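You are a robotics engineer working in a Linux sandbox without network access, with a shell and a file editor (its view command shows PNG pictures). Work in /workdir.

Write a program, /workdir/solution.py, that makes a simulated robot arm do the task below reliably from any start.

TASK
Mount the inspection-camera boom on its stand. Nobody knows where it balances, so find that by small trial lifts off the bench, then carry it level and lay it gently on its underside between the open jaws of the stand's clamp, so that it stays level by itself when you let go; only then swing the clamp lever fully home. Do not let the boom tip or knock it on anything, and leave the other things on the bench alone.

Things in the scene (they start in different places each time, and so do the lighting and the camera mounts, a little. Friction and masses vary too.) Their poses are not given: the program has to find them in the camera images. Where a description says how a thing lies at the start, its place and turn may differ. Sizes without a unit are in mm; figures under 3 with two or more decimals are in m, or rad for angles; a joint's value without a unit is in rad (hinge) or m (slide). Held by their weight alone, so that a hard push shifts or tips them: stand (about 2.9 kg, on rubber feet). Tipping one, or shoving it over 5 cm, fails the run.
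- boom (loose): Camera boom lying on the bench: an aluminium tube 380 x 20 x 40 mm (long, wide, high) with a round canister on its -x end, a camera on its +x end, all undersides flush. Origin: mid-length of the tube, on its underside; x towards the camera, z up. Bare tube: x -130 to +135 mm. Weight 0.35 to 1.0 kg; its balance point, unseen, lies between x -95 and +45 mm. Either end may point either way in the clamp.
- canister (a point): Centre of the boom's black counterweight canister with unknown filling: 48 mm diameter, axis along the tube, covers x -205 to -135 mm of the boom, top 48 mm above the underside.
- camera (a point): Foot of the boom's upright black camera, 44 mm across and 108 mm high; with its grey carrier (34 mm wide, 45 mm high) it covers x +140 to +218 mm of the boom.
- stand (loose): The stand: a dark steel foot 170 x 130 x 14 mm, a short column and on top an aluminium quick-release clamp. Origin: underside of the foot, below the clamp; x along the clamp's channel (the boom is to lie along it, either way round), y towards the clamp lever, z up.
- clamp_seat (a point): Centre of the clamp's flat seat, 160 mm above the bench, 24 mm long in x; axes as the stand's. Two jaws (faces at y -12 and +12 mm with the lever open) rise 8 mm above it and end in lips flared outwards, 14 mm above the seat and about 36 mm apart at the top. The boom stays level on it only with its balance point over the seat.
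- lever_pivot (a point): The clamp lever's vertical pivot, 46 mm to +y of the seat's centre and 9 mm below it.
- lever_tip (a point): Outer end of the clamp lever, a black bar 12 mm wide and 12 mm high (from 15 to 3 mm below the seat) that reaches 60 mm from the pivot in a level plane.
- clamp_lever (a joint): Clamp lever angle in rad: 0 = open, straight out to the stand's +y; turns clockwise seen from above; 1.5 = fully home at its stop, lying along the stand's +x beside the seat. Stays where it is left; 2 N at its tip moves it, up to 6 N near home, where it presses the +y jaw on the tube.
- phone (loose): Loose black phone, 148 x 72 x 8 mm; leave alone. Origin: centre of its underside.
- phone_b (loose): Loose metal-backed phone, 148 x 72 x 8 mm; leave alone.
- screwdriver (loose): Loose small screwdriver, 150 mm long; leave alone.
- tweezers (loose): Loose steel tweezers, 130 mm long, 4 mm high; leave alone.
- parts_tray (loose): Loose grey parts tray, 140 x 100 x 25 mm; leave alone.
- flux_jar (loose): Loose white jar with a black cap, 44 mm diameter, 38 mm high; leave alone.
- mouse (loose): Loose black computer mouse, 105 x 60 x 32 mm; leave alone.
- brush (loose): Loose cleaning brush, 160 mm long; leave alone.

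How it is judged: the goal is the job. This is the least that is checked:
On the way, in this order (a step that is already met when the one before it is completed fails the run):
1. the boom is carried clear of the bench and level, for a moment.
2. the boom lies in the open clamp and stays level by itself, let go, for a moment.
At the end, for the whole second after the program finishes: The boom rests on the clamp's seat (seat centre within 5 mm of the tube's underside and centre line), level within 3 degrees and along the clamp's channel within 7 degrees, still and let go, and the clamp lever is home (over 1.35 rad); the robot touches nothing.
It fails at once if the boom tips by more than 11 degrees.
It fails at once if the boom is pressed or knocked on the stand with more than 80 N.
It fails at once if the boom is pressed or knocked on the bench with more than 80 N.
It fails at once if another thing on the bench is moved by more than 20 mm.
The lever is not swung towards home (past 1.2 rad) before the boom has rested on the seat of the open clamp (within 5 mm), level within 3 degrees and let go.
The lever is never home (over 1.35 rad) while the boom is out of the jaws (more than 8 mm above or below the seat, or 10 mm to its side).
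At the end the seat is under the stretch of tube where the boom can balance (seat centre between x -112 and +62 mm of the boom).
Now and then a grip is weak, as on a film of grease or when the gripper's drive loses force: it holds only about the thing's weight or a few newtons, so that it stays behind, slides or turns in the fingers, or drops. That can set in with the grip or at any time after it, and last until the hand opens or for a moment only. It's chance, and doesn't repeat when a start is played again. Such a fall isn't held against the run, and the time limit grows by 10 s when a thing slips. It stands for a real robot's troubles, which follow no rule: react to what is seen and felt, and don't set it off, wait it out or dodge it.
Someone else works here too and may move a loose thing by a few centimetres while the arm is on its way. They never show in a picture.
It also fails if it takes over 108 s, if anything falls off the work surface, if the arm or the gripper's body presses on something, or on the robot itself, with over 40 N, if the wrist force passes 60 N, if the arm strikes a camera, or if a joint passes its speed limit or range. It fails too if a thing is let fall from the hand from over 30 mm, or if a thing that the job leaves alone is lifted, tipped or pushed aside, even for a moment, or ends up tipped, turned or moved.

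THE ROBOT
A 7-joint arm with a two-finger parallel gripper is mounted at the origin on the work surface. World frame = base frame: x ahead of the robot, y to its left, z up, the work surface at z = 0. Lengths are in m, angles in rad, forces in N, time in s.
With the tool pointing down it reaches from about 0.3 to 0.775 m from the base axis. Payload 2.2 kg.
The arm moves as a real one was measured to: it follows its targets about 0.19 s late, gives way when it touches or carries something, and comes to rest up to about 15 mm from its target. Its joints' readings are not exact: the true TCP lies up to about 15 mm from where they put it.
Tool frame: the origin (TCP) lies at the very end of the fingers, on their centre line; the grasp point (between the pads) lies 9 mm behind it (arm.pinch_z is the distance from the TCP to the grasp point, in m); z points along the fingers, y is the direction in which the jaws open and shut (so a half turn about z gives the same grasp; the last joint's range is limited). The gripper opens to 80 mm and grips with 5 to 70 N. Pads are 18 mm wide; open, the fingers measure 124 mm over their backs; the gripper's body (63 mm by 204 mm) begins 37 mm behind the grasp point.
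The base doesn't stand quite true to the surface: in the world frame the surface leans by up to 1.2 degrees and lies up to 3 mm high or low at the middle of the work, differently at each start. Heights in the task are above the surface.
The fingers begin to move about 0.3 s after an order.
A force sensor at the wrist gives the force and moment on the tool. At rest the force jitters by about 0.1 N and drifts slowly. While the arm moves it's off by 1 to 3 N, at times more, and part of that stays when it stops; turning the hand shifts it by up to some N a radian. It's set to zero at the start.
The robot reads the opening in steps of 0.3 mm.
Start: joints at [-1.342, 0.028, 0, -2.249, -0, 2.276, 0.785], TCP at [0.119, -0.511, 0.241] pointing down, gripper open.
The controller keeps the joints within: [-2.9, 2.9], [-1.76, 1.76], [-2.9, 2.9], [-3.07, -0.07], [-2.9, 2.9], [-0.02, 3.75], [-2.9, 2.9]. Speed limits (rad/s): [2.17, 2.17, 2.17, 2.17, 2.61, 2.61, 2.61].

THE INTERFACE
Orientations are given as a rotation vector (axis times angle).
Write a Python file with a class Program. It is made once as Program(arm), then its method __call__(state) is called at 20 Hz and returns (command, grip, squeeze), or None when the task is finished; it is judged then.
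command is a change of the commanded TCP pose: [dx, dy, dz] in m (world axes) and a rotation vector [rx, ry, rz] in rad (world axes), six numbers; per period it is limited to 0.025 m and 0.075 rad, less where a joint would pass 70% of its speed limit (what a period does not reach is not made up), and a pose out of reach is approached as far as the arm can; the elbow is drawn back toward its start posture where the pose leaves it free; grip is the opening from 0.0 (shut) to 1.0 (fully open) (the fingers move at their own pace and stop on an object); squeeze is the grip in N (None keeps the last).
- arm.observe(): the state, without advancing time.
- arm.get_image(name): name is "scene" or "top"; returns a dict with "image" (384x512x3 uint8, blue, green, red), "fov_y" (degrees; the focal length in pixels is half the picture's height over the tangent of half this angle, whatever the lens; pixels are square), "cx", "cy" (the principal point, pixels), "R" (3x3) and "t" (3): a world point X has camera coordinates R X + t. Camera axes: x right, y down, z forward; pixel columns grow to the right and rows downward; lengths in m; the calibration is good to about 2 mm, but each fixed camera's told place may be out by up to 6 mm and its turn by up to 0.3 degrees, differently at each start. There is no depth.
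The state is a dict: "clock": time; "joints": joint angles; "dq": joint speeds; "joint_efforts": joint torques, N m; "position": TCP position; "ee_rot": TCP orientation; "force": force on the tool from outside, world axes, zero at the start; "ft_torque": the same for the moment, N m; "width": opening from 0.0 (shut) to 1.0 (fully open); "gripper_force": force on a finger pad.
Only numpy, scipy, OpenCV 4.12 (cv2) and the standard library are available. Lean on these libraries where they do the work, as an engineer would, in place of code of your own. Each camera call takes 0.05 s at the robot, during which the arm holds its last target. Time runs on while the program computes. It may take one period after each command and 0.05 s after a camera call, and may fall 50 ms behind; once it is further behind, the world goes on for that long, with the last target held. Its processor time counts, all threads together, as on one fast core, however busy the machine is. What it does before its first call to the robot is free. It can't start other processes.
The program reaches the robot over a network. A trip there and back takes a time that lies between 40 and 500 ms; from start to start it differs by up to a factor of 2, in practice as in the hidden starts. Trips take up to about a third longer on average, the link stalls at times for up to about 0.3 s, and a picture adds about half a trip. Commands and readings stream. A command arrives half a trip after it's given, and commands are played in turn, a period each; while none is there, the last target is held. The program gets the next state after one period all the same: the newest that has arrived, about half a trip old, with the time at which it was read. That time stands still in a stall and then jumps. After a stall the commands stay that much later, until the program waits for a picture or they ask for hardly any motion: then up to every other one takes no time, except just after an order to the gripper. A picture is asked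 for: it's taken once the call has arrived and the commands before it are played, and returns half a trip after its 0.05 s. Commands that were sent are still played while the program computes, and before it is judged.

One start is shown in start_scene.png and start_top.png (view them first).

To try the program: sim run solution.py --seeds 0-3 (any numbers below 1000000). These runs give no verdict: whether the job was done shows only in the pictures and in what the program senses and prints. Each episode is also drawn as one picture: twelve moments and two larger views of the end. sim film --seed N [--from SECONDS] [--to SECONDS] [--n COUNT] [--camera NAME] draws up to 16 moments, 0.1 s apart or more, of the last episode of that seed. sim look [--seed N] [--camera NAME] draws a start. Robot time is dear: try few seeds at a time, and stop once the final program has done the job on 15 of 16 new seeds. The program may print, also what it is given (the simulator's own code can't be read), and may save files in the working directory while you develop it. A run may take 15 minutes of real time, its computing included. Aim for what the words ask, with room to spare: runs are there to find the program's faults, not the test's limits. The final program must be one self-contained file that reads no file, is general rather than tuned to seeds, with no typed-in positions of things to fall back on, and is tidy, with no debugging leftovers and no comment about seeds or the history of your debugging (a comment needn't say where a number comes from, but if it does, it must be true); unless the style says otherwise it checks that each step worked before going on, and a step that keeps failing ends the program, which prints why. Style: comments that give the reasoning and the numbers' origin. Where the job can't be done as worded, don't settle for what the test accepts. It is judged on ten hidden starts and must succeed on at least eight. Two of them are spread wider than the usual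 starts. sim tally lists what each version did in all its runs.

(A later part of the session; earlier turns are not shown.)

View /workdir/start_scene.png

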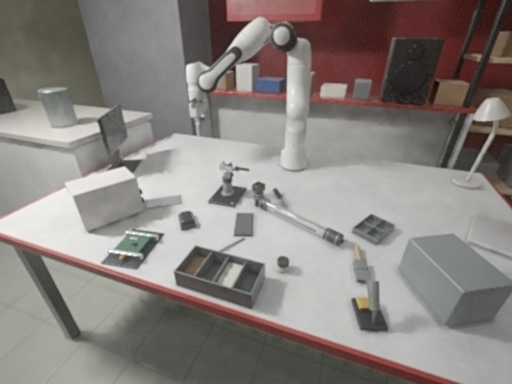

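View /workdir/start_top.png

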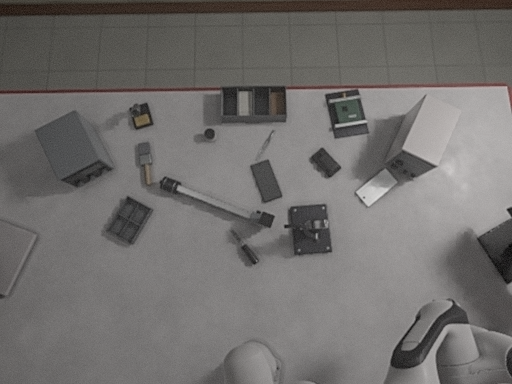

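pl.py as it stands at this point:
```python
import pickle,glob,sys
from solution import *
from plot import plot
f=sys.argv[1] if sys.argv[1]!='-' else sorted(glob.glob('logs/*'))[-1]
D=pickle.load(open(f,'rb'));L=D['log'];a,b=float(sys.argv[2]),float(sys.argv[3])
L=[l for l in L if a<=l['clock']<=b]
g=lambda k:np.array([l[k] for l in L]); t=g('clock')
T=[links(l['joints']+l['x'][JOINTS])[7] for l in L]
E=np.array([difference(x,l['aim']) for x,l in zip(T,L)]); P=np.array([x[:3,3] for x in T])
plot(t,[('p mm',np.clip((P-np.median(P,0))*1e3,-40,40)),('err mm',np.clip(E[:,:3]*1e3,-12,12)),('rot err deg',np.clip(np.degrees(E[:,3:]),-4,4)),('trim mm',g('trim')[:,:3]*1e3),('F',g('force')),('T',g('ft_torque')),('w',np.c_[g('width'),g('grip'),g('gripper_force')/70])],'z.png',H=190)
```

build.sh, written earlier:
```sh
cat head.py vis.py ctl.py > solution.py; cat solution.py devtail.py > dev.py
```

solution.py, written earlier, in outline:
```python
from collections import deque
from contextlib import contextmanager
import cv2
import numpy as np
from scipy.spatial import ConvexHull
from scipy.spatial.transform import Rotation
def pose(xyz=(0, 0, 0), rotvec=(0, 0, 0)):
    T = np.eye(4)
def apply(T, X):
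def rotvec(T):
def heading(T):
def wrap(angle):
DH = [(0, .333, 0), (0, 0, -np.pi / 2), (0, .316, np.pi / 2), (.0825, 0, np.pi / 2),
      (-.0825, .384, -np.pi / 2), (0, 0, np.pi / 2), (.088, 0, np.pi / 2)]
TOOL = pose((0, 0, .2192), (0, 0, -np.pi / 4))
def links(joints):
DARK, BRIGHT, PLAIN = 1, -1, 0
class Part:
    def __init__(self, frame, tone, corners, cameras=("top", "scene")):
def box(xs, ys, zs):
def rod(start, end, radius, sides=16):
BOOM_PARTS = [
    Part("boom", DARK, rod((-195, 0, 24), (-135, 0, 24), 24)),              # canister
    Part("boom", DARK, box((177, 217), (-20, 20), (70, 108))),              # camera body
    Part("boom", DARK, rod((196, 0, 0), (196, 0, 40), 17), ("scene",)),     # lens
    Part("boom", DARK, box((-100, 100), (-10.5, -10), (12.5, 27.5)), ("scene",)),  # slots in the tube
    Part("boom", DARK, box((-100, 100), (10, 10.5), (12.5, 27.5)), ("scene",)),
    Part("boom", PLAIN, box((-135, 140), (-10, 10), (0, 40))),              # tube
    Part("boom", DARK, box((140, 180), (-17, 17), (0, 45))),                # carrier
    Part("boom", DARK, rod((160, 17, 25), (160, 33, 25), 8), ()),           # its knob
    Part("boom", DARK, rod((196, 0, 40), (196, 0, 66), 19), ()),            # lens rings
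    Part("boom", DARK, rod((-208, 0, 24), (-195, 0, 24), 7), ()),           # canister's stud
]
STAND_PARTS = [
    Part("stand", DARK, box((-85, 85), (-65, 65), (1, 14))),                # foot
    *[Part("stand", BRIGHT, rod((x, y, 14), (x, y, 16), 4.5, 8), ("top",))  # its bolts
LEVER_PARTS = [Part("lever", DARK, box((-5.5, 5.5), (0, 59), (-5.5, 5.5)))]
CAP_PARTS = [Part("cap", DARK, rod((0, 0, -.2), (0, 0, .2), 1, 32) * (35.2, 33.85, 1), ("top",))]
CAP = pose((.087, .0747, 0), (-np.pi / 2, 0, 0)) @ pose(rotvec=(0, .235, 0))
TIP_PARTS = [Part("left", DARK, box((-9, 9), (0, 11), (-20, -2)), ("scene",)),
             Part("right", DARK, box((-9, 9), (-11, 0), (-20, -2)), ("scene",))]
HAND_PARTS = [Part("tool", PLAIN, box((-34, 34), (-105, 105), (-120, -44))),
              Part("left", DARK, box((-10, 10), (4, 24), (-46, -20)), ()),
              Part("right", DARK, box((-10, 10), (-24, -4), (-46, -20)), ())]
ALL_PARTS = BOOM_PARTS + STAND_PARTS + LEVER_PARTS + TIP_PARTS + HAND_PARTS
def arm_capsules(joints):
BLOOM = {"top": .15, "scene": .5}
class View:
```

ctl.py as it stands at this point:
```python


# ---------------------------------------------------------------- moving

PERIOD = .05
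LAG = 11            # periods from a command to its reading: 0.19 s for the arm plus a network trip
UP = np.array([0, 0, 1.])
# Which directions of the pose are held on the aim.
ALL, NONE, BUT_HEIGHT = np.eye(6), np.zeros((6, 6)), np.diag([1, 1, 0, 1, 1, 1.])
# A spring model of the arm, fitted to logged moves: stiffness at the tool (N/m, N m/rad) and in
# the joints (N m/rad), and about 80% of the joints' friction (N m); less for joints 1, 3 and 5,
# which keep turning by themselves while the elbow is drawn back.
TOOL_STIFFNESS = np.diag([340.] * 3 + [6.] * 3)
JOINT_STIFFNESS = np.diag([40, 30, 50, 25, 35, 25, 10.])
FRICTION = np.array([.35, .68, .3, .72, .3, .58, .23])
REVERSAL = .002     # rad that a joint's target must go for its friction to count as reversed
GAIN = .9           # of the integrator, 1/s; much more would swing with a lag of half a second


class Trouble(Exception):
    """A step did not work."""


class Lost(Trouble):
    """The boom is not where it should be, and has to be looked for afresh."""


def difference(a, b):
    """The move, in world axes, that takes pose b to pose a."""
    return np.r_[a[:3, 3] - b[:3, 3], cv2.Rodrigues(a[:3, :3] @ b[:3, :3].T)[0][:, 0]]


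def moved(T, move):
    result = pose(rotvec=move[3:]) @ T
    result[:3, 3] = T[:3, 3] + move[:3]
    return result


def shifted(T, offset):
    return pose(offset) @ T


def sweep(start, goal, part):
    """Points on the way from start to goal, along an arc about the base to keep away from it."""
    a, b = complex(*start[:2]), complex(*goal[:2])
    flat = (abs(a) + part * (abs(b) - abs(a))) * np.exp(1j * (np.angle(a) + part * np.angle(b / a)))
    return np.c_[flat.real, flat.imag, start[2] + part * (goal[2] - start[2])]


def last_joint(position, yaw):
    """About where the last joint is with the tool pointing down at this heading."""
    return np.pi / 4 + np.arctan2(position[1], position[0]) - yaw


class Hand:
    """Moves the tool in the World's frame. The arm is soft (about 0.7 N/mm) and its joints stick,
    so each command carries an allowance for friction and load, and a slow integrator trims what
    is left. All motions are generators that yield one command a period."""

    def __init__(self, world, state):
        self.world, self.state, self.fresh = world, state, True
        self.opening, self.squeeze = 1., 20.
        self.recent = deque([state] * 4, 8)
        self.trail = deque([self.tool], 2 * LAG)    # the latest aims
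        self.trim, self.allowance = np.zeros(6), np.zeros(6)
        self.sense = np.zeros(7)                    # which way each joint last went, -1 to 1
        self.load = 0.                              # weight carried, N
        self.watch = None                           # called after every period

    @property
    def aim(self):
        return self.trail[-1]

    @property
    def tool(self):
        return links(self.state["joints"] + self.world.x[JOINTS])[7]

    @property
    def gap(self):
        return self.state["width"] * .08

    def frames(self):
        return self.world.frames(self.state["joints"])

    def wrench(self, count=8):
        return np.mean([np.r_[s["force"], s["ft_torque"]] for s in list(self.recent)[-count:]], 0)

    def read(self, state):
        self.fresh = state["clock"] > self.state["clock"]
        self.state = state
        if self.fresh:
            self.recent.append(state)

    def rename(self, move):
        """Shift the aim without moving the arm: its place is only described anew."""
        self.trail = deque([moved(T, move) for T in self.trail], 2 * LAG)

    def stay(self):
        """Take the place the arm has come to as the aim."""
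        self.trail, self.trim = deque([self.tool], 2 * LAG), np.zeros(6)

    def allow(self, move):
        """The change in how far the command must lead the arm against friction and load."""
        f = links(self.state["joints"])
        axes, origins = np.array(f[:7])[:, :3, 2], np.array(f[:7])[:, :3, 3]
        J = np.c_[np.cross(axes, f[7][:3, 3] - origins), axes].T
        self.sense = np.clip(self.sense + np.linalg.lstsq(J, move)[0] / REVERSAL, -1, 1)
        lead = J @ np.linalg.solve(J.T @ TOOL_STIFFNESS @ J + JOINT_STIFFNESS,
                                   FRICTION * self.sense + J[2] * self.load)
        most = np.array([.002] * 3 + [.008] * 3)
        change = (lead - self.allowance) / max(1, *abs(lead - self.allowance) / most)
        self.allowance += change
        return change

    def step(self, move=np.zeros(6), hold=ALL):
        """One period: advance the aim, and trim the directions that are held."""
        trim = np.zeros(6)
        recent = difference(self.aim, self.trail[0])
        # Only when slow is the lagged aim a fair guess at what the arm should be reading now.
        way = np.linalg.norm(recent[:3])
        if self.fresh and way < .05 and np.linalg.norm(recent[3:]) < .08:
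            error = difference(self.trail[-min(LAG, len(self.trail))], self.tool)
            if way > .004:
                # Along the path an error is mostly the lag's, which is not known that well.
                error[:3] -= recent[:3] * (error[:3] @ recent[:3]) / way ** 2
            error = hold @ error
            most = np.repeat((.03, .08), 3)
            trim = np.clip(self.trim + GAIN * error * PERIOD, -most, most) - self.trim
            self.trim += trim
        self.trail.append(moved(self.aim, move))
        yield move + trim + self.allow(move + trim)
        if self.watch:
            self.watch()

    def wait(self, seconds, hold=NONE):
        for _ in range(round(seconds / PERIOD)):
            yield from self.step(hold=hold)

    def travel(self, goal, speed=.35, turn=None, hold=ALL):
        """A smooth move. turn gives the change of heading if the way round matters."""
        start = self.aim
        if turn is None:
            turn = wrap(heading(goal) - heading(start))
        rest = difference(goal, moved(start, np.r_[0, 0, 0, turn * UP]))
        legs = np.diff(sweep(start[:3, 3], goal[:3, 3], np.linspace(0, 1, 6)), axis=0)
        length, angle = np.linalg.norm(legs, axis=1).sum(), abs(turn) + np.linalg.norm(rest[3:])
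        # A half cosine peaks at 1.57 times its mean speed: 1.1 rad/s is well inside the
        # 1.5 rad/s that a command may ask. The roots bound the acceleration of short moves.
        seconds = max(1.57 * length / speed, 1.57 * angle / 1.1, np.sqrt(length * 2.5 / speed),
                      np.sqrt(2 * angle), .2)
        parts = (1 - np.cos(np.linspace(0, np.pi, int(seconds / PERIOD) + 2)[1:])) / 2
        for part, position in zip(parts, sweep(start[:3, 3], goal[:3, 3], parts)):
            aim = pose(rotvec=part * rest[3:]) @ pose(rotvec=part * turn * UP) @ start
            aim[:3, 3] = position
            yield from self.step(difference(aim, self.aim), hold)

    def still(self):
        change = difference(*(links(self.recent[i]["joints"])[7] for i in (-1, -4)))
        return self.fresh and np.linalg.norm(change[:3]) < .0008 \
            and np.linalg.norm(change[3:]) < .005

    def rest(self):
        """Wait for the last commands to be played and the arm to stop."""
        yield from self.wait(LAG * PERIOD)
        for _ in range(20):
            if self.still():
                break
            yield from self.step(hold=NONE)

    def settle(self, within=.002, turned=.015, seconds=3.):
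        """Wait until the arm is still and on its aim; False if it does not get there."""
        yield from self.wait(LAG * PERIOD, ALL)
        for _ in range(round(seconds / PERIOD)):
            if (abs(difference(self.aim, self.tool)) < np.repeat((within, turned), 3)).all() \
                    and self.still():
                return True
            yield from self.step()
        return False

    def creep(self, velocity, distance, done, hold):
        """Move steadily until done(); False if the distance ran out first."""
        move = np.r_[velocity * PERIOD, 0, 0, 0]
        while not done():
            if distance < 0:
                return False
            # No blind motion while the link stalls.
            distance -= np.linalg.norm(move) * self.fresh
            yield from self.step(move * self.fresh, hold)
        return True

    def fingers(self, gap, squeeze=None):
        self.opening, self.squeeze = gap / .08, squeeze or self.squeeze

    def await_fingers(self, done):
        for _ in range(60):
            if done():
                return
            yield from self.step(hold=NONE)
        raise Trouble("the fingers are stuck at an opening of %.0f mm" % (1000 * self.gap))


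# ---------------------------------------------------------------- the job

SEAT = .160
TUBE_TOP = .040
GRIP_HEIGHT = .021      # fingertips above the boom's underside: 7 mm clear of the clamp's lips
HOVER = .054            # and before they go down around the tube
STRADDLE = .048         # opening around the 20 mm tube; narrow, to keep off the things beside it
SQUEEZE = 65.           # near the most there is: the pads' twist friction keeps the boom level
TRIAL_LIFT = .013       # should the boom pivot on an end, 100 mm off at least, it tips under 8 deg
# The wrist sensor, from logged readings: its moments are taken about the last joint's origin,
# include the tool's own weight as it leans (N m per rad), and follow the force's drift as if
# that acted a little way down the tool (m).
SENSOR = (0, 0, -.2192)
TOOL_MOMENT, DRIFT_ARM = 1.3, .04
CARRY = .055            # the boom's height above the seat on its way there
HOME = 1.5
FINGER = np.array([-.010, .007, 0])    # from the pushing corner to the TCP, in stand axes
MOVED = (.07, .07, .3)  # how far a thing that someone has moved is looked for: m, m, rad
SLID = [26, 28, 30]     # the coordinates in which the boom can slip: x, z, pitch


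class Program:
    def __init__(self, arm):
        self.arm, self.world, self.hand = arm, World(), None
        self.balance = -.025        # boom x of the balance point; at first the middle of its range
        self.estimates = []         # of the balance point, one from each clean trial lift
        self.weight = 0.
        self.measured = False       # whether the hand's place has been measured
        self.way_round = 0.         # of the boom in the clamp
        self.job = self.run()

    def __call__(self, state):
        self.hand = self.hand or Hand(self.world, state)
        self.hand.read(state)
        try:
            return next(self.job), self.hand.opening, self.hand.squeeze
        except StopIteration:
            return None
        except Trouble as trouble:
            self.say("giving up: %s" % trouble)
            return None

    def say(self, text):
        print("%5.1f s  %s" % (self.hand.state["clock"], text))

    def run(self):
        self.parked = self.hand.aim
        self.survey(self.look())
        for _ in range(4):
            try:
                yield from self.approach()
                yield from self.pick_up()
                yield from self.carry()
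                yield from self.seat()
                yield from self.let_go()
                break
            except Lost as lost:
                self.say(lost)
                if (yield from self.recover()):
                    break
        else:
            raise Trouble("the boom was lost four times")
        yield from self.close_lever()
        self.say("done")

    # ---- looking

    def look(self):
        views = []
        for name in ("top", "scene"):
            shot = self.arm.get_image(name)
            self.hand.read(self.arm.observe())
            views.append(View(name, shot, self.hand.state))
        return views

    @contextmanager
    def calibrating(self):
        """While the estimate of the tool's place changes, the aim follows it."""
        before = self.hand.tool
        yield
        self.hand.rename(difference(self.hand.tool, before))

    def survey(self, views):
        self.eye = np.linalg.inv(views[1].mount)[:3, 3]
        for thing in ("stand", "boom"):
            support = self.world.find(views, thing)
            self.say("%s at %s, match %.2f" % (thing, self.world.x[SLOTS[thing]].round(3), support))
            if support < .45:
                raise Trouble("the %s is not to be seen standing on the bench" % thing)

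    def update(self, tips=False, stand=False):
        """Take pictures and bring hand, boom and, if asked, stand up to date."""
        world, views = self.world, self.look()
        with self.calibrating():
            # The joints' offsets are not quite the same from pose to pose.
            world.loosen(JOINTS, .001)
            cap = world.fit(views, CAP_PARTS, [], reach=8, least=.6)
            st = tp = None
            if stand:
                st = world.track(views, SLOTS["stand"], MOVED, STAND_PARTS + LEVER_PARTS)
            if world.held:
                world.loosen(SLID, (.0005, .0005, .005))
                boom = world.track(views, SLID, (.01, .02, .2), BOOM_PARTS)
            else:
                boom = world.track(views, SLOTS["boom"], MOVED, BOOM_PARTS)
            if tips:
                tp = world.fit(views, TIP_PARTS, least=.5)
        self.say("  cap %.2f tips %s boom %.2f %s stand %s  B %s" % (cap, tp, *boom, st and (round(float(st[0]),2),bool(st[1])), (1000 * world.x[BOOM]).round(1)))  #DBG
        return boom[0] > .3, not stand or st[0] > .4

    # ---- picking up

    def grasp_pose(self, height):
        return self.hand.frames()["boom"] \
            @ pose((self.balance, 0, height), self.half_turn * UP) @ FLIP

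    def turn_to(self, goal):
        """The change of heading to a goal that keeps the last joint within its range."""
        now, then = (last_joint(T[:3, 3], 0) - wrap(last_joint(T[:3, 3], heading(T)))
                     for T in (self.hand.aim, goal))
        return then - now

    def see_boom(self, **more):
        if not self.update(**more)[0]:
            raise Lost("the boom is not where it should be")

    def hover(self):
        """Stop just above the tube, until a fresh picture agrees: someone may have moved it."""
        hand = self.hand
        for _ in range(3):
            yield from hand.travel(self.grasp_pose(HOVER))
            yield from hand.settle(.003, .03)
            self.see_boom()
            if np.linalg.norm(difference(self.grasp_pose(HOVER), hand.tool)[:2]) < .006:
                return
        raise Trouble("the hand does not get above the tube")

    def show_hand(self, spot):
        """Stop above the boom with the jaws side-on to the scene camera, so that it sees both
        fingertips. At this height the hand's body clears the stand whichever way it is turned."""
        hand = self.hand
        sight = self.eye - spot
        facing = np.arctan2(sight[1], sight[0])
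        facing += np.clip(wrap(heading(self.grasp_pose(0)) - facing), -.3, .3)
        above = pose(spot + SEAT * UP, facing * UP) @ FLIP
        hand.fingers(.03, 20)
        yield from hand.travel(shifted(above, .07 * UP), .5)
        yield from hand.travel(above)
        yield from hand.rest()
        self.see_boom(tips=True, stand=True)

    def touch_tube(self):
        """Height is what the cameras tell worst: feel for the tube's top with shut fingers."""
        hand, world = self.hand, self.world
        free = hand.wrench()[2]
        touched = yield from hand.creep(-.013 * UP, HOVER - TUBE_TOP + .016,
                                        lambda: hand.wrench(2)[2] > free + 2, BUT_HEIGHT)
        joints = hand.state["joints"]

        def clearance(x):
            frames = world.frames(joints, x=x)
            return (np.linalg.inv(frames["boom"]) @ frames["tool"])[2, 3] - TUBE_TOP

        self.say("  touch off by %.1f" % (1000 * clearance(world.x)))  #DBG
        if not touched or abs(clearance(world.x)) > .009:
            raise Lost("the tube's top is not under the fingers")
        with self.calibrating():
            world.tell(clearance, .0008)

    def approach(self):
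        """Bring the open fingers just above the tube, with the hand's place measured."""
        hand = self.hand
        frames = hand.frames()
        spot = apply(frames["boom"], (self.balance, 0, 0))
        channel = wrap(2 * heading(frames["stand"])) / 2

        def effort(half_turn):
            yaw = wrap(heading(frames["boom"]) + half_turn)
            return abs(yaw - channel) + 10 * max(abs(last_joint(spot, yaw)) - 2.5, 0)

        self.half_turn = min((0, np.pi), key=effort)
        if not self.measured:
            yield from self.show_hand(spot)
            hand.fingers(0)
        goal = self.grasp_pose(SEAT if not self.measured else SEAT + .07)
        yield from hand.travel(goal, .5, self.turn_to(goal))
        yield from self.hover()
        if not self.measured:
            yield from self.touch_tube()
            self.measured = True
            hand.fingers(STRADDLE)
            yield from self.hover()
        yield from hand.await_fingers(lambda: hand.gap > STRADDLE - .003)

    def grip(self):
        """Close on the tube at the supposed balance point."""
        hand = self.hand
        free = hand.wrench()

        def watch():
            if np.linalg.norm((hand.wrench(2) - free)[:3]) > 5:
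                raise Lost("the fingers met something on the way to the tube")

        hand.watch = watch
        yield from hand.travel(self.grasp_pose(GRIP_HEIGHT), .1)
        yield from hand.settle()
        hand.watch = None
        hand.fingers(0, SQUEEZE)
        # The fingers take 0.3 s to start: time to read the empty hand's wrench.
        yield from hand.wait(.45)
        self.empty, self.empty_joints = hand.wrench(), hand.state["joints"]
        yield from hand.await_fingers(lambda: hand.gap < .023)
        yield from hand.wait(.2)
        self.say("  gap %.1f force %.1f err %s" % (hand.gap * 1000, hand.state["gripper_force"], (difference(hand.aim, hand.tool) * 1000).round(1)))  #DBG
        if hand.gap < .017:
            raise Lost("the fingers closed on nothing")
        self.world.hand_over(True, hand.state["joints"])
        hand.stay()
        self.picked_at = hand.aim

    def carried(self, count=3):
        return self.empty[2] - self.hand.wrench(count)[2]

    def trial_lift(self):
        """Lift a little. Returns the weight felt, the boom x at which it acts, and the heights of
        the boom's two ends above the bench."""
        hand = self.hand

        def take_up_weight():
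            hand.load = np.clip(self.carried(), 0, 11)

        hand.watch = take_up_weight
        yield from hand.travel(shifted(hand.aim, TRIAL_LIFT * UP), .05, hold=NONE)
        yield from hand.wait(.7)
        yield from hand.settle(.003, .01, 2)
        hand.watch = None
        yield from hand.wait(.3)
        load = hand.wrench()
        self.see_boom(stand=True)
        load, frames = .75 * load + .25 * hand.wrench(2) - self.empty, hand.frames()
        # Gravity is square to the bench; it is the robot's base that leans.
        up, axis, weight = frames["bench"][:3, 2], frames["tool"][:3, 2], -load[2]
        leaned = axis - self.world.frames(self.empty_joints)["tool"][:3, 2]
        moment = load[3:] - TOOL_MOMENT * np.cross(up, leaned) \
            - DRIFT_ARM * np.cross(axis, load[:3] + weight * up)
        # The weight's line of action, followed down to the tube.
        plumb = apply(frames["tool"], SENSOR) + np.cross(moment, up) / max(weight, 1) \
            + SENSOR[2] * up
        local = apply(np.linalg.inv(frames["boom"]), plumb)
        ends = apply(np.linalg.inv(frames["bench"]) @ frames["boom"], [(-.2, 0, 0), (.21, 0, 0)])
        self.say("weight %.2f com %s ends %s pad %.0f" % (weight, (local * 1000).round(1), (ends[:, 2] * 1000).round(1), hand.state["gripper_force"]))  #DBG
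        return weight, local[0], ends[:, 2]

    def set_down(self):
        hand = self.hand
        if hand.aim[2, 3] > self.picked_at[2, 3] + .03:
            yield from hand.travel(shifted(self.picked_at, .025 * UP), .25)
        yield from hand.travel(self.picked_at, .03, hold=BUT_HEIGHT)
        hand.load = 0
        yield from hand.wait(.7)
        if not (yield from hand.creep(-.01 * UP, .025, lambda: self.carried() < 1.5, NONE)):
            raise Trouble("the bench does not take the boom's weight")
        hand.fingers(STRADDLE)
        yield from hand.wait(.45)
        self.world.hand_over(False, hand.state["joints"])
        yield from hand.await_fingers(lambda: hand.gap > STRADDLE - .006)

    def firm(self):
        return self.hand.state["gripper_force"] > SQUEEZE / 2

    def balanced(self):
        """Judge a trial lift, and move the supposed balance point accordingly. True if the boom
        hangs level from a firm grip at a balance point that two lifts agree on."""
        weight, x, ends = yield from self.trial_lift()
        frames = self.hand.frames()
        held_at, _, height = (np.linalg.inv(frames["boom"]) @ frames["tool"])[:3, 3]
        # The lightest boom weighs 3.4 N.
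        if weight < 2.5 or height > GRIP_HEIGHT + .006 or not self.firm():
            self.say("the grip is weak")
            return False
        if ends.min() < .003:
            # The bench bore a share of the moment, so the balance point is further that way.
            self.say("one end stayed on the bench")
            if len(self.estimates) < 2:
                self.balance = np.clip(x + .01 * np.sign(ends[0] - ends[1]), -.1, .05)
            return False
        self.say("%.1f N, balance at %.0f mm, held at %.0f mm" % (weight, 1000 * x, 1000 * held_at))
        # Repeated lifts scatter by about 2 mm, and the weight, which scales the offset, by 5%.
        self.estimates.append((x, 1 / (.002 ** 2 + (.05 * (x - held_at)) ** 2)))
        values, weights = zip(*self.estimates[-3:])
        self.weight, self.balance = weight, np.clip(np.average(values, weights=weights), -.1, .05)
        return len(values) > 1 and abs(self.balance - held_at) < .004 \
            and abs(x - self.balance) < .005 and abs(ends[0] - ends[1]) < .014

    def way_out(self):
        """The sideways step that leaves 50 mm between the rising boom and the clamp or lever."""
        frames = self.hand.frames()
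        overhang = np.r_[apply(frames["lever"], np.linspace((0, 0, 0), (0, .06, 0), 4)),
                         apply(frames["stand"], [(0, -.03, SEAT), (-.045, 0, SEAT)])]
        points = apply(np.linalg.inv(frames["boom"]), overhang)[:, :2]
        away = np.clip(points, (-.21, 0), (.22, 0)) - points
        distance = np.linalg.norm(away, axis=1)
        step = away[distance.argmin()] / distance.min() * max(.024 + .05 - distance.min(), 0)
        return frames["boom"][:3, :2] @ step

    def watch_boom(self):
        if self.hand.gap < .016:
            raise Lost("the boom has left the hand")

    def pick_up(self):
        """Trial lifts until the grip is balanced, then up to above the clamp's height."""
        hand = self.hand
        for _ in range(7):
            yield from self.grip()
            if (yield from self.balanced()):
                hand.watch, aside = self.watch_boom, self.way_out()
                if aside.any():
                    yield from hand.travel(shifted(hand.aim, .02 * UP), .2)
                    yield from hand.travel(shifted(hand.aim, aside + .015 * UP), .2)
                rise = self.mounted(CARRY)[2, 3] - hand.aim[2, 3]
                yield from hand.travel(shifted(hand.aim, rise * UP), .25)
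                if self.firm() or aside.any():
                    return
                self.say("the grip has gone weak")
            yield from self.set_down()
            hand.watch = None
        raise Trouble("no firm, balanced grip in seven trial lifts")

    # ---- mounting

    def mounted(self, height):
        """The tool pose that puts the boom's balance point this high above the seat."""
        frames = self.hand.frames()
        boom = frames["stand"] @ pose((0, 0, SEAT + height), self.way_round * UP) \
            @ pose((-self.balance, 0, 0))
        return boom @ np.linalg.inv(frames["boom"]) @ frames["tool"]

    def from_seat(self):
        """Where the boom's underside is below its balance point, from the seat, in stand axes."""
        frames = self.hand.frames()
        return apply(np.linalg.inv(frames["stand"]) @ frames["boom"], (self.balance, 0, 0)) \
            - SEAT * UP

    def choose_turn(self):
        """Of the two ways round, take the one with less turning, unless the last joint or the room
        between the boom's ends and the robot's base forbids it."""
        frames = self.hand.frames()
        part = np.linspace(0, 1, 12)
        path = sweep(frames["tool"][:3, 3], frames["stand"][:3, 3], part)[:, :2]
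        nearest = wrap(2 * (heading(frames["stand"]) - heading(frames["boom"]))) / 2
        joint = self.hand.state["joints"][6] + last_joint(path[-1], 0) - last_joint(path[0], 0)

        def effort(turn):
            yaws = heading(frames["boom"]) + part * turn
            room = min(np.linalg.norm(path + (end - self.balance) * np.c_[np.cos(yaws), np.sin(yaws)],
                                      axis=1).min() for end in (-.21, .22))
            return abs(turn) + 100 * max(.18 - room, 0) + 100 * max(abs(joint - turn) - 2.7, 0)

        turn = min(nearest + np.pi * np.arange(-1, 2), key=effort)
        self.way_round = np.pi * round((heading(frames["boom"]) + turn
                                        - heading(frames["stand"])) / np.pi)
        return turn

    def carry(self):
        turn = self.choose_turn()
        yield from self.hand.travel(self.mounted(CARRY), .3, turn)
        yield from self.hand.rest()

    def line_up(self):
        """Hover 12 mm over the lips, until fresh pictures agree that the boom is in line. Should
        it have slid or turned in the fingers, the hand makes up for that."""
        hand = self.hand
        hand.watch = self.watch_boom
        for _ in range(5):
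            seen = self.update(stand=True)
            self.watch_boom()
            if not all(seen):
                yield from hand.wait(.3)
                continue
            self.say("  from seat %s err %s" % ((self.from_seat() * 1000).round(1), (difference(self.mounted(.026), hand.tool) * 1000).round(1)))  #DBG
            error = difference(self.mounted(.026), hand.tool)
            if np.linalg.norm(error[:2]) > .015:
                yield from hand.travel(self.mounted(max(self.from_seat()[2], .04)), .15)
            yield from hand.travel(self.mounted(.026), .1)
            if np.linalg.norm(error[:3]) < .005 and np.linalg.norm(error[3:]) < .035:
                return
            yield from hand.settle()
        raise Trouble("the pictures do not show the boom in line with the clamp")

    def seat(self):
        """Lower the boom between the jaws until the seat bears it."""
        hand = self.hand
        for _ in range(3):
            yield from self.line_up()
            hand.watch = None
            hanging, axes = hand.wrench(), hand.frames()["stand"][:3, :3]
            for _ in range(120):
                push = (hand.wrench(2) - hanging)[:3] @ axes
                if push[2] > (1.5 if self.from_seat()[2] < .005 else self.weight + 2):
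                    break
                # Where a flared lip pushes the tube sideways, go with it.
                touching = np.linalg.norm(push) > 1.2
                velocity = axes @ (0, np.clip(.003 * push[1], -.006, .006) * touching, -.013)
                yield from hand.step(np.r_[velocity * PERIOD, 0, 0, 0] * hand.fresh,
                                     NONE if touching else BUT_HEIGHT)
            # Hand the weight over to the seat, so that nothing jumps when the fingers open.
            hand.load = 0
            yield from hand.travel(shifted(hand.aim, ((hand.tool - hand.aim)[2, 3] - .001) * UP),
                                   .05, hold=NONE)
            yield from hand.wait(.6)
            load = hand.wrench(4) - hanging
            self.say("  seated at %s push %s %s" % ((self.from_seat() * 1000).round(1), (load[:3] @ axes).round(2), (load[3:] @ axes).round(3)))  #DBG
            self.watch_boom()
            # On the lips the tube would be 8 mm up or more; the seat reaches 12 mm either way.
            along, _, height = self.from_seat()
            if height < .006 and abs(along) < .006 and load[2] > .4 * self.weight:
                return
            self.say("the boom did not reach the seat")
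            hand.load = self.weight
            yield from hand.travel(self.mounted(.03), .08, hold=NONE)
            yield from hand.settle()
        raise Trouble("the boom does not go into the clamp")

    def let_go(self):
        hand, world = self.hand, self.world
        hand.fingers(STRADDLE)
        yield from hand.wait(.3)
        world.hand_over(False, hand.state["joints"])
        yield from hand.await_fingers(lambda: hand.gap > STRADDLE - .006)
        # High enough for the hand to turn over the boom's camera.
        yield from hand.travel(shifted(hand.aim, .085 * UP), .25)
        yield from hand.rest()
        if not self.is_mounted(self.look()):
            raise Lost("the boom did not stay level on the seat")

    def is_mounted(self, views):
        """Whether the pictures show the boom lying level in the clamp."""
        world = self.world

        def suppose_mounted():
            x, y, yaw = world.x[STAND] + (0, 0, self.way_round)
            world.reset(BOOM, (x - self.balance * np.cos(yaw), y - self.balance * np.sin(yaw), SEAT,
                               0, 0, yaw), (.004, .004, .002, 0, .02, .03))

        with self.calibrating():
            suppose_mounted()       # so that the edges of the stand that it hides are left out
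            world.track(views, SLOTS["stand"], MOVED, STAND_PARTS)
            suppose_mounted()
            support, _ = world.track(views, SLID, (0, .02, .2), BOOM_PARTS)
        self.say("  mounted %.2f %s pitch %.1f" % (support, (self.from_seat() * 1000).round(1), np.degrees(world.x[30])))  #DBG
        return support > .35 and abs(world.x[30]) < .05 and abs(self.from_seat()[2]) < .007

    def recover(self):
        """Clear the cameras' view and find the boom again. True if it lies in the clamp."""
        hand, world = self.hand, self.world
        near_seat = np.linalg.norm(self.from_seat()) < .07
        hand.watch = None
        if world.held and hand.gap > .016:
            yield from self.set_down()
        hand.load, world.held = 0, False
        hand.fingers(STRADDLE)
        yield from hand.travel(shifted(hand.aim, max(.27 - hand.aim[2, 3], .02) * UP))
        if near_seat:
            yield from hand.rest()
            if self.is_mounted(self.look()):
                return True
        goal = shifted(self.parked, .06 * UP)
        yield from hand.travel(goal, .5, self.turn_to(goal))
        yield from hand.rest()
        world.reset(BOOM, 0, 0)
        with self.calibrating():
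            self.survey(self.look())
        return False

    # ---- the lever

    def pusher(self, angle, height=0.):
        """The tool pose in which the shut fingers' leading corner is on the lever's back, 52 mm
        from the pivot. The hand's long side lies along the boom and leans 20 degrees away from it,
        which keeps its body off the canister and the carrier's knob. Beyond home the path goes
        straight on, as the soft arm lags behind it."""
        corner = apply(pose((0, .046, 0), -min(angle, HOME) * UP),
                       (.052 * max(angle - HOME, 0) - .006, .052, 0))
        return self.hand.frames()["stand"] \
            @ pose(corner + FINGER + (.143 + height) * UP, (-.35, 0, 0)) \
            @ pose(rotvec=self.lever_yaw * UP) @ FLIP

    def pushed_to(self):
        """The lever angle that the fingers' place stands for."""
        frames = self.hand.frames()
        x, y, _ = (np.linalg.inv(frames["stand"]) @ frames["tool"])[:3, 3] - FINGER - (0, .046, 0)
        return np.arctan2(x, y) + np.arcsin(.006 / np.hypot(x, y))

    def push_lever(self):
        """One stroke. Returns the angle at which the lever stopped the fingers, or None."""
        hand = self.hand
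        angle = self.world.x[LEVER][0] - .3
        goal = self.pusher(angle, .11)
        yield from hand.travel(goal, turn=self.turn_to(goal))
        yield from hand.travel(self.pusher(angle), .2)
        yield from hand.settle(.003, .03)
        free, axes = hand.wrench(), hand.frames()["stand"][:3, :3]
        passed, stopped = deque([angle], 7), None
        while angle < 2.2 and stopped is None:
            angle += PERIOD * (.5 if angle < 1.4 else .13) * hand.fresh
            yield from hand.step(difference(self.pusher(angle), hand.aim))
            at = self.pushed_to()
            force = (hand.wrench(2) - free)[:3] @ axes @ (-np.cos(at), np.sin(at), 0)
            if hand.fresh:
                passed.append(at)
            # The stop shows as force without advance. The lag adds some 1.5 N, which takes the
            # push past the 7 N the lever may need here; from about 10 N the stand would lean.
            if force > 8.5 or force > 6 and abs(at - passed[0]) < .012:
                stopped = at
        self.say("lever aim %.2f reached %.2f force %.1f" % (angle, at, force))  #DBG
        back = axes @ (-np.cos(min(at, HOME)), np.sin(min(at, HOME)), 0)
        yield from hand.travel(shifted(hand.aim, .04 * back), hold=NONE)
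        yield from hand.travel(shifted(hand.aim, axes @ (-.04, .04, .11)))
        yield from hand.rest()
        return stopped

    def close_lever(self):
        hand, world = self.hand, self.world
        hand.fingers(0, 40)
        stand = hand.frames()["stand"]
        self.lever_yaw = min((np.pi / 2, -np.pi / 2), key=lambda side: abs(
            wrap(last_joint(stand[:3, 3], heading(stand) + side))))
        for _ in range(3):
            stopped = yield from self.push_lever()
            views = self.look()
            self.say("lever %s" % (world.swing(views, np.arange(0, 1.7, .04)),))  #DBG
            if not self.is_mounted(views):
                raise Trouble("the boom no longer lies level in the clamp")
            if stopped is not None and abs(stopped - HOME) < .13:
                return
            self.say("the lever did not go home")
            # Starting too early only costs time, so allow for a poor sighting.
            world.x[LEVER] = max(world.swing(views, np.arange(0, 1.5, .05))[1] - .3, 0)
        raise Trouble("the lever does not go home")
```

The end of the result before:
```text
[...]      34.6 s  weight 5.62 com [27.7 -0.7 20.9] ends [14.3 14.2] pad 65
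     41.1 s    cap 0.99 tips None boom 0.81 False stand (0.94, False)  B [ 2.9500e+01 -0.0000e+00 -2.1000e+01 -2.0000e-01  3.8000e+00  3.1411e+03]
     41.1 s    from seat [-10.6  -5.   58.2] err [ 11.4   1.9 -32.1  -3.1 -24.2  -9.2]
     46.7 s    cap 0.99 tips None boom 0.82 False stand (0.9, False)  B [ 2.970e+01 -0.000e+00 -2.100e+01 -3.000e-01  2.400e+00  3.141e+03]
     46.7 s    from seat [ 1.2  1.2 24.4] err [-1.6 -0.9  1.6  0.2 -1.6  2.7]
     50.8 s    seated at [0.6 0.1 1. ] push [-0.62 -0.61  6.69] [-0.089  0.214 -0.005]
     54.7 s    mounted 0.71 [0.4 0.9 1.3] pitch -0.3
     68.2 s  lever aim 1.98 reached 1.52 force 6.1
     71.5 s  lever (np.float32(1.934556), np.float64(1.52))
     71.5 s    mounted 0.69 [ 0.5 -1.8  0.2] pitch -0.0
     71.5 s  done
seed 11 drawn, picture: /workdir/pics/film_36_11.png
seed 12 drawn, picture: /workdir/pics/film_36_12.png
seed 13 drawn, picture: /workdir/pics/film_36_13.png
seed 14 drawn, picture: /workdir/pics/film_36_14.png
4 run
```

```bash
cd /workdir; python3 pl.py logs/r2146276_95.pkl 18 36; cat > com2.py <<'E'
import pickle,glob,sys
from solution import *
np.set_printoptions(precision=2,suppress=True,linewidth=200)
A=[];b=[]
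for f in sorted(glob.glob('logs/*'))[1:]:
    D=pickle.load(open(f,'rb'));L=D['log']; xf=L[-1]['x']; n=0
    for i,t in D['said']:
        if not str(t).startswith('weight'): continue
        j=max(k for k in range(1,i) if L[k]['grip']==0 and L[k-1]['grip']>0)+9; n+=1
        wr=lambda i:np.mean([np.r_[l['force'],l['ft_torque']] for l in L[i-8:i]],0)
        load=wr(i)-wr(j); W=-load[2]
        if W<3.2: continue
        w=World(); w.x=L[min(i,len(L)-1)]['x'].copy(); w.held=True; w.x[BENCH]=xf[BENCH]; w.x[JOINTS]=USUAL_OFFSETS
        fr=w.frames(L[i-1]['joints']); up=fr['bench'][:3,2]; ax=fr['tool'][:3,2]; a0=w.frames(L[j]['joints'])['tool'][:3,2]
        y=fr['boom'][:3,1]; rad=fr['tool'][:3,3]*[1,1,0]; rad/=np.linalg.norm(rad); tan=np.cross(UP,rad)
        lat=lambda M:np.cross(M,up)@y
        r=lat(load[3:])+W*(apply(fr['tool'],SENSOR)+SENSOR[2]*up-fr['boom'][:3,3])@y
        A.append([lat(np.cross(up,ax-a0)),lat(np.cross(ax,load[:3]+W*up)),W*rad@y*1e-3,W*tan@y*1e-3,np.cross(load[3:],up)@fr['boom'][:3,0]]); b.append(r)
        print(f[-11:],n,round(W,1),np.array(A[-1])*1e3,round(r*1e3,1), round(abs(np.array([l['dq'] for l in L[j-8:j]])).max(),3))
A=np.array(A);b=np.array(b)
for c in([0,1],[0,1,2,3],[0,1,2,3,4]):
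    s=np.linalg.lstsq(A[:,c],b)[0]; e=b-A[:,c]@s; print(s*1e3,np.sqrt(np.diag(np.linalg.inv(A[:,c].T@A[:,c])))*e.std()*1e3,e.std()*1e3)
print((b-A[:,:2]@[1.3,.04]).std()*1e3)
E
python3 com2.py
```

View /workdir/z.png

```text
561_224.pkl 1 7.5 [   4.6  -171.57    7.54    0.25 -223.11] 1.0 0.016
561_224.pkl 2 7.5 [-4.44  8.93  7.52 -0.25 13.05] -5.8 0.021
561_604.pkl 1 6.5 [  -6.14  -12.06   -4.7     4.55 -210.21] -19.9 0.04
561_604.pkl 2 6.1 [  4.92 145.27  -4.61   3.95   8.8 ] 1.8 0.015
2481_69.pkl 1 4.7 [-10.17 -13.34  -4.7   -0.1   83.31] -23.4 0.028
2481_69.pkl 2 4.3 [  -4.38 -254.13   -4.34    0.06    0.24] -16.4 0.018
483_334.pkl 1 6.7 [   4.67  -55.27    4.85   -4.57 -265.39] -1.4 0.012
483_334.pkl 2 6.8 [  2.49 -44.45   4.77  -4.83 -16.89] -9.7 0.011
483_480.pkl 1 6.0 [-10.03 109.13  -4.76   3.71  17.73] -16.0 0.006
484_688.pkl 1 7.5 [   3.42   46.8     4.72   -5.89 -343.56] 3.5 0.021
484_688.pkl 2 8.1 [ 3.09 14.61  4.77 -6.49  2.32] 7.9 0.017
742_422.pkl 1 5.1 [ -7.95 -49.94  -4.12   2.99  33.71] -19.5 0.021
742_422.pkl 2 5.2 [  -5.96 -148.79   -4.16    3.04   -5.01] -10.1 0.013
3743_61.pkl 1 5.3 [ -7.12  37.64  -4.71  -2.36 -73.92] -14.0 0.006
3743_61.pkl 2 5.2 [  -6.96 -135.79   -4.59   -2.51   12.92] -13.7 0.011
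743_615.pkl 1 6.3 [  -7.35   16.4    -4.85    3.99 -153.46] -14.1 0.012
743_615.pkl 2 5.7 [  -4.17 -133.79   -4.51    3.47  -16.05] -10.9 0.008
743_881.pkl 1 8.3 [ -10.14   33.62   -8.33   -0.04 -184.01] -52.6 0.012
743_881.pkl 2 8.4 [ -6.8  -83.28  -8.37  -0.59  31.2 ] -26.7 0.008
275_583.pkl 1 5.1 [  8.91 -71.31   5.04   0.41 262.46] 27.4 0.012
275_583.pkl 2 5.7 [  7.19 -84.47   5.59   1.02  -1.47] 1.9 0.01
275_863.pkl 1 4.6 [   8.74 -242.83    4.16   -1.86  225.05] 31.3 0.011
275_863.pkl 2 4.6 [   4.72 -140.17    4.29   -1.51   -2.05] 18.6 0.01
276_793.pkl 1 6.2 [-10.27 175.75  -5.38   3.11  28.33] -19.9 0.013
276_793.pkl 2 5.9 [ -6.35 -93.23  -5.09   2.99   8.08] -14.8 0.014
6276_95.pkl 2 6.2 [   8.96 -135.63    5.53    2.71  175.08] 28.5 0.02
6276_95.pkl 3 6.0 [  7.7  -43.34   5.27   2.94   9.39] 25.0 0.015
[2507.33    1.34] [254.37  15.42] 9.025448603792382
[2188.95    2.18  709.3   921.34] [411.48  14.5  564.7  576.26] 8.481408612610212
[1871.4     7.7   907.51  532.81   38.  ] [358.79  12.34 479.78 498.66  10.84] 7.15568631657381
13.671027427263027
```

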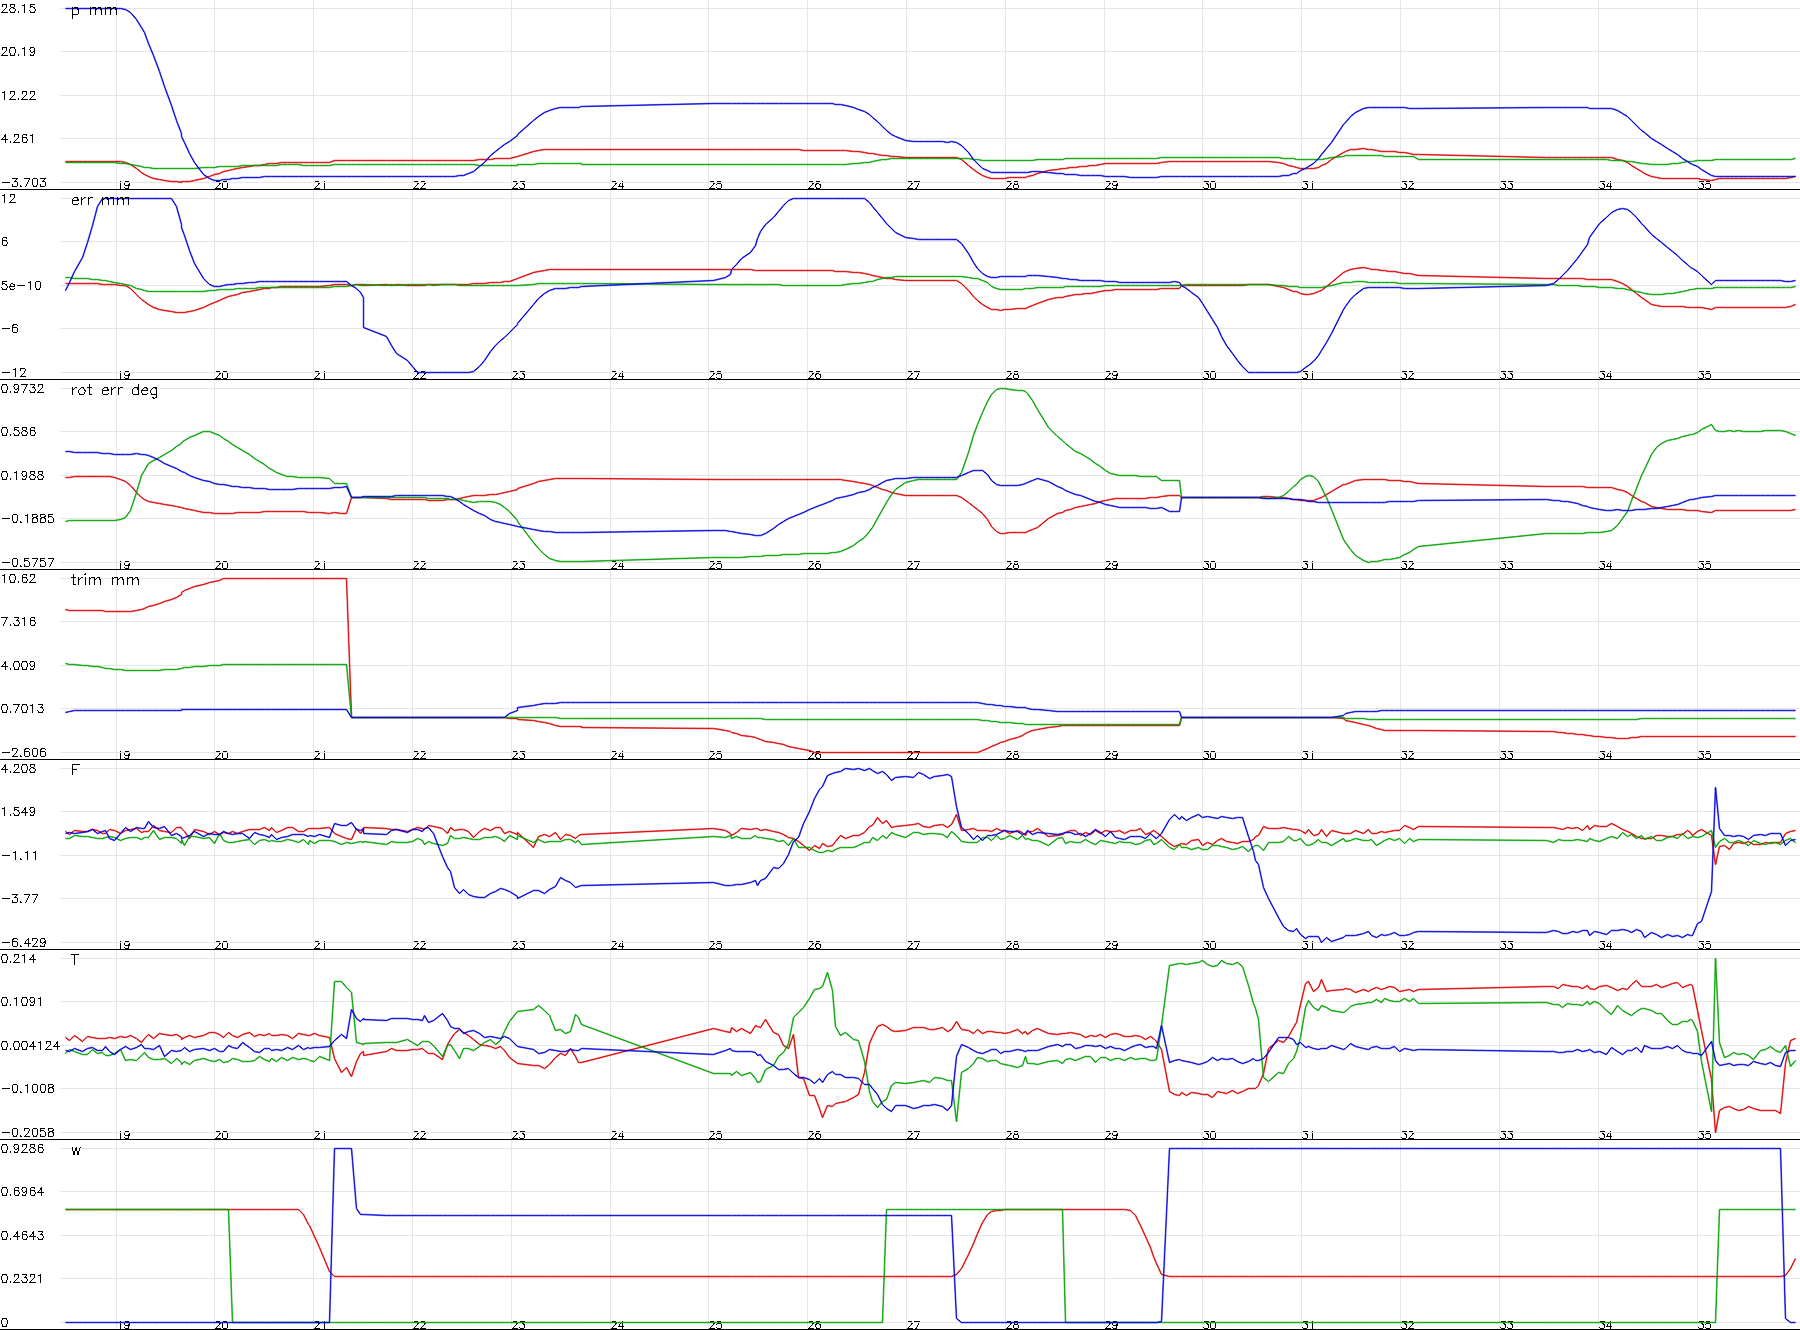

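```bash
cd /workdir; python3 - <<'E'
s=open('ctl.py').read()
def rep(a,b):
    global s
    assert a in s,a
    s=s.replace(a,b)
rep('''# The wrist sensor, from logged readings: its moments are taken about the last joint's origin,
# include the tool's own weight as it leans (N m per rad), and follow the force's drift as if
# that acted a little way down the tool (m).
SENSOR = (0, 0, -.2192)
TOOL_MOMENT, DRIFT_ARM = 1.3, .04
''','''# The wrist sensor, from logged trial lifts: its moments are taken about the last joint's origin,
# and change as the tool itself leans (N m per rad).
SENSOR = (0, 0, -.2192)
TOOL_MOMENT = 2.
''')
rep(''' \\
            - DRIFT_ARM * np.cross(axis, load[:3] + weight * up)''','')
rep('''        return self.hand.state["gripper_force"] > SQUEEZE / 2''','''        """A sound grip reads within a few newtons of the squeeze asked for."""
        return self.hand.state["gripper_force"] > .85 * SQUEEZE''')
rep('''        self.balance = -.025        # boom x of the balance point; at first the middle of its range
''','''        # Boom x of the balance point. The first guess is off the middle of its range towards the
        # canister: a boom that balances there is a heavy one, and twists the grip most.
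        self.balance = -.035
''')
open('ctl.py','w').write(s)
E
sh build.sh
python3 - <<'E'
import pickle,glob,numpy as np
for f in sorted(glob.glob('logs/*'))[1:]:
    L=pickle.load(open(f,'rb'))['log']; print(round(min(l['gripper_force'] for l in L if l['held'] and l['position'][2]>.05),1),end=' ')
E
cat dev.py > fa.py; cat >> fa.py <<'E'
_B2=Program
class Program(_B2):
    n=0
    def __init__(s,arm): _B2.__init__(s,arm); s.balance=.05
    def __call__(s,st):
        r=_B2.__call__(s,st)
        if r is not None and s.world.held and s.hand.aim[2,3]>.055 and s.n<8:
            s.n+=1; return r[0],.3,r[2]
        return r
E
cat dev.py > fb.py; cat >> fb.py <<'E'
_B2=Program
class Program(_B2):
    n=-1
    def carry(s):
        s.world.x[STAND]+=(.025,-.025,.05); yield from _B2.carry(s)
    def line_up(s):
        yield from _B2.line_up(s)
        if s.n<0: s.n=0
    def __call__(s,st):
        r=_B2.__call__(s,st)
        if r is not None and 0<=s.n<8:
            s.n+=1; return r[0],.3,r[2]
        return r
E
sim run fa.py --seeds 0 | grep -v "gap "; sim run fb.py --seeds 16 | grep -v "gap "
```

```text
64.7 65.0 64.9 64.7 65.0 64.7 65.0 64.9 64.8 64.8 65.0 64.9 65.0 65.0 seed 0: ran (90.14 s, 3.6 s of it while the program computed)
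  peaks (forces smoothed over 0.04 s; joint_speed as a share of its limit): {'wrist_N': 8.19, 'joint_speed': 0.5}
  printed:
    logs/r2147523_717.pkl
      0.6 s  stand at [0.471 0.322 0.136], match 0.94
      0.6 s  boom at [ 0.433 -0.154  1.583], match 0.70
      6.8 s    cap 0.99 tips 0.9012957 boom 0.73 False stand (0.95, False)  B [ 432.4 -155.4    0.     0.     0.  1583.1]
     11.7 s    cap 0.99 tips None boom 0.74 False stand None  B [ 432.3 -155.2    0.     0.     0.  1582.5]
     13.5 s    touch off by -1.5
     15.6 s    cap 0.99 tips None boom 0.74 False stand None  B [ 432.5 -155.4    0.     0.     0.  1581.8]
     21.4 s    cap 0.99 tips None boom 0.74 False stand (0.95, False)  B [-49.7  -0.  -21.7   0.8 -14.4  -0.4]
     21.4 s  weight 7.14 com [-83.7  -0.   22.6] ends [10.1 15.1] pad 65
     21.4 s  7.1 N, balance at -84 mm, held at 50 mm
     32.4 s    cap 0.98 tips None boom 0.66 False stand (0.95, False)  B [ 82.8  -0.  -20.4   0.3   0.5  -0.2]
     32.4 s  weight 7.14 com [-82.4   1.2  20.4] ends [13.2 12.9] pad 65
     32.4 s  7.1 N, balance at -82 mm, held at -83 mm
     33.9 s  the boom has left the hand
     40.2 s  stand at [0.471 0.321 0.136], match 0.94
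     40.2 s  boom at [ 0.435 -0.15   1.586], match 0.71
     49.3 s    cap 0.99 tips None boom 0.63 False stand None  B [ 435.4 -149.9   -0.     0.     0.  1586.2]
     55.3 s    cap 0.99 tips None boom 0.61 False stand (0.95, False)  B [ 83.5   0.  -21.4   0.   -4.    0.1]
     55.3 s  weight 6.89 com [-83.1  -0.7  21.7] ends [12.6 11.4] pad 65
     55.3 s  6.9 N, balance at -83 mm, held at -83 mm
     61.5 s    cap 0.87 tips None boom 0.60 False stand (0.92, False)  B [ 84.    0.  -20.7  -1.1  -4.9  -0.1]
     61.5 s    from seat [-11.1  -2.1  57.2] err [  9.7   4.  -31.2  -2.9 -43.3 -10.3]
     65.3 s    cap 0.98 tips None boom 0.55 False stand (0.93, False)  B [ 83.8   0.  -20.6  -1.8  -9.9  -0.3]
     65.3 s    from seat [ 1.2 -0.4 26.3] err [-1.1  0.2 -0.3  2.6  8.4  1.2]
     69.6 s    seated at [ 0.8 -0.   0.7] push [-0.13  0.11  6.64] [-0.014  0.009  0.002]
     72.8 s    mounted 0.65 [ 1.7 -0.5 -0.9] pitch -0.4
     85.4 s  lever aim 1.92 reached 1.49 force 6.0
     88.4 s  lever (np.float32(1.9604349), np.float64(1.44))
     88.4 s    mounted 0.67 [ 1.5 -1.4 -0.7] pitch -0.4
     88.4 s  done
seed 0 drawn, picture: /workdir/pics/film_37_0.png
1 run
seed 16: ran (63.47 s, 2.4 s of it while the program computed)
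  peaks (forces smoothed over 0.04 s; joint_speed as a share of its limit): {'wrist_N': 8.31, 'joint_speed': 0.44}; upsets: ['boom was moved 20 mm at 4.3 s']
  printed:
    logs/r2148257_795.pkl
      0.6 s  stand at [ 0.523 -0.283  0.288], match 0.92
      0.6 s  boom at [0.552 0.195 0.94 ], match 0.72
      6.7 s    cap 1.00 tips 0.9742312 boom 0.77 True stand (0.93, False)  B [572.8 191.6   0.    0.    0.  939.2]
     11.8 s    cap 1.00 tips None boom 0.74 False stand None  B [572.8 191.6   0.    0.    0.  938.4]
     13.6 s    touch off by -0.8
     16.4 s    cap 1.00 tips None boom 0.76 False stand None  B [572.9 191.4   0.    0.    0.  938.4]
     22.6 s    cap 1.00 tips None boom 0.76 False stand (0.93, False)  B [ 35.2  -0.  -22.2  -0.2  -3.6  -0.1]
     22.6 s  weight 7.31 com [-61.6   0.6  22.6] ends [11.7 15.2] pad 65
     22.6 s  7.3 N, balance at -62 mm, held at -35 mm
     31.1 s    cap 0.99 tips None boom 0.76 False stand (0.93, False)  B [ 64.    0.  -21.1   0.1  -1.    0. ]
     31.1 s  weight 7.41 com [-60.3   0.7  21.1] ends [13.8 15.1] pad 65
     31.1 s  7.4 N, balance at -60 mm, held at -64 mm
     36.5 s    cap 0.99 tips None boom 0.67 False stand (0.89, True)  B [ 64.1  -0.  -20.5  -0.2   0.6   0.3]
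     36.5 s    from seat [ 24.8 -29.6  55.1] err [-32.1  21.3 -28.6   3.4  30.9 -54.8]
     40.3 s    cap 0.99 tips None boom 0.77 False stand (0.89, False)  B [ 64.3  -0.  -20.7  -0.3   0.9   0.4]
     40.3 s    from seat [-1.6  0.4 27.1] err [  1.5   0.1  -1.2   1.1  -5.3 -11.3]
     44.2 s    seated at [ 1.3 -0.7 23. ] push [ 0.2  -0.24  7.54] [-0.031  0.005  0.004]
     44.2 s  the boom has left the hand
     46.5 s    mounted 0.75 [ 1.7 -0.7  1.3] pitch -0.9
     58.7 s  lever aim 1.80 reached 1.50 force 6.1
     61.9 s  lever (np.float32(0.92056084), np.float64(1.56))
     61.9 s    mounted 0.75 [ 1.5 -2.1  1.2] pitch -1.0
     61.9 s  done
seed 16 drawn, picture: /workdir/pics/film_38_16.png
1 run
```

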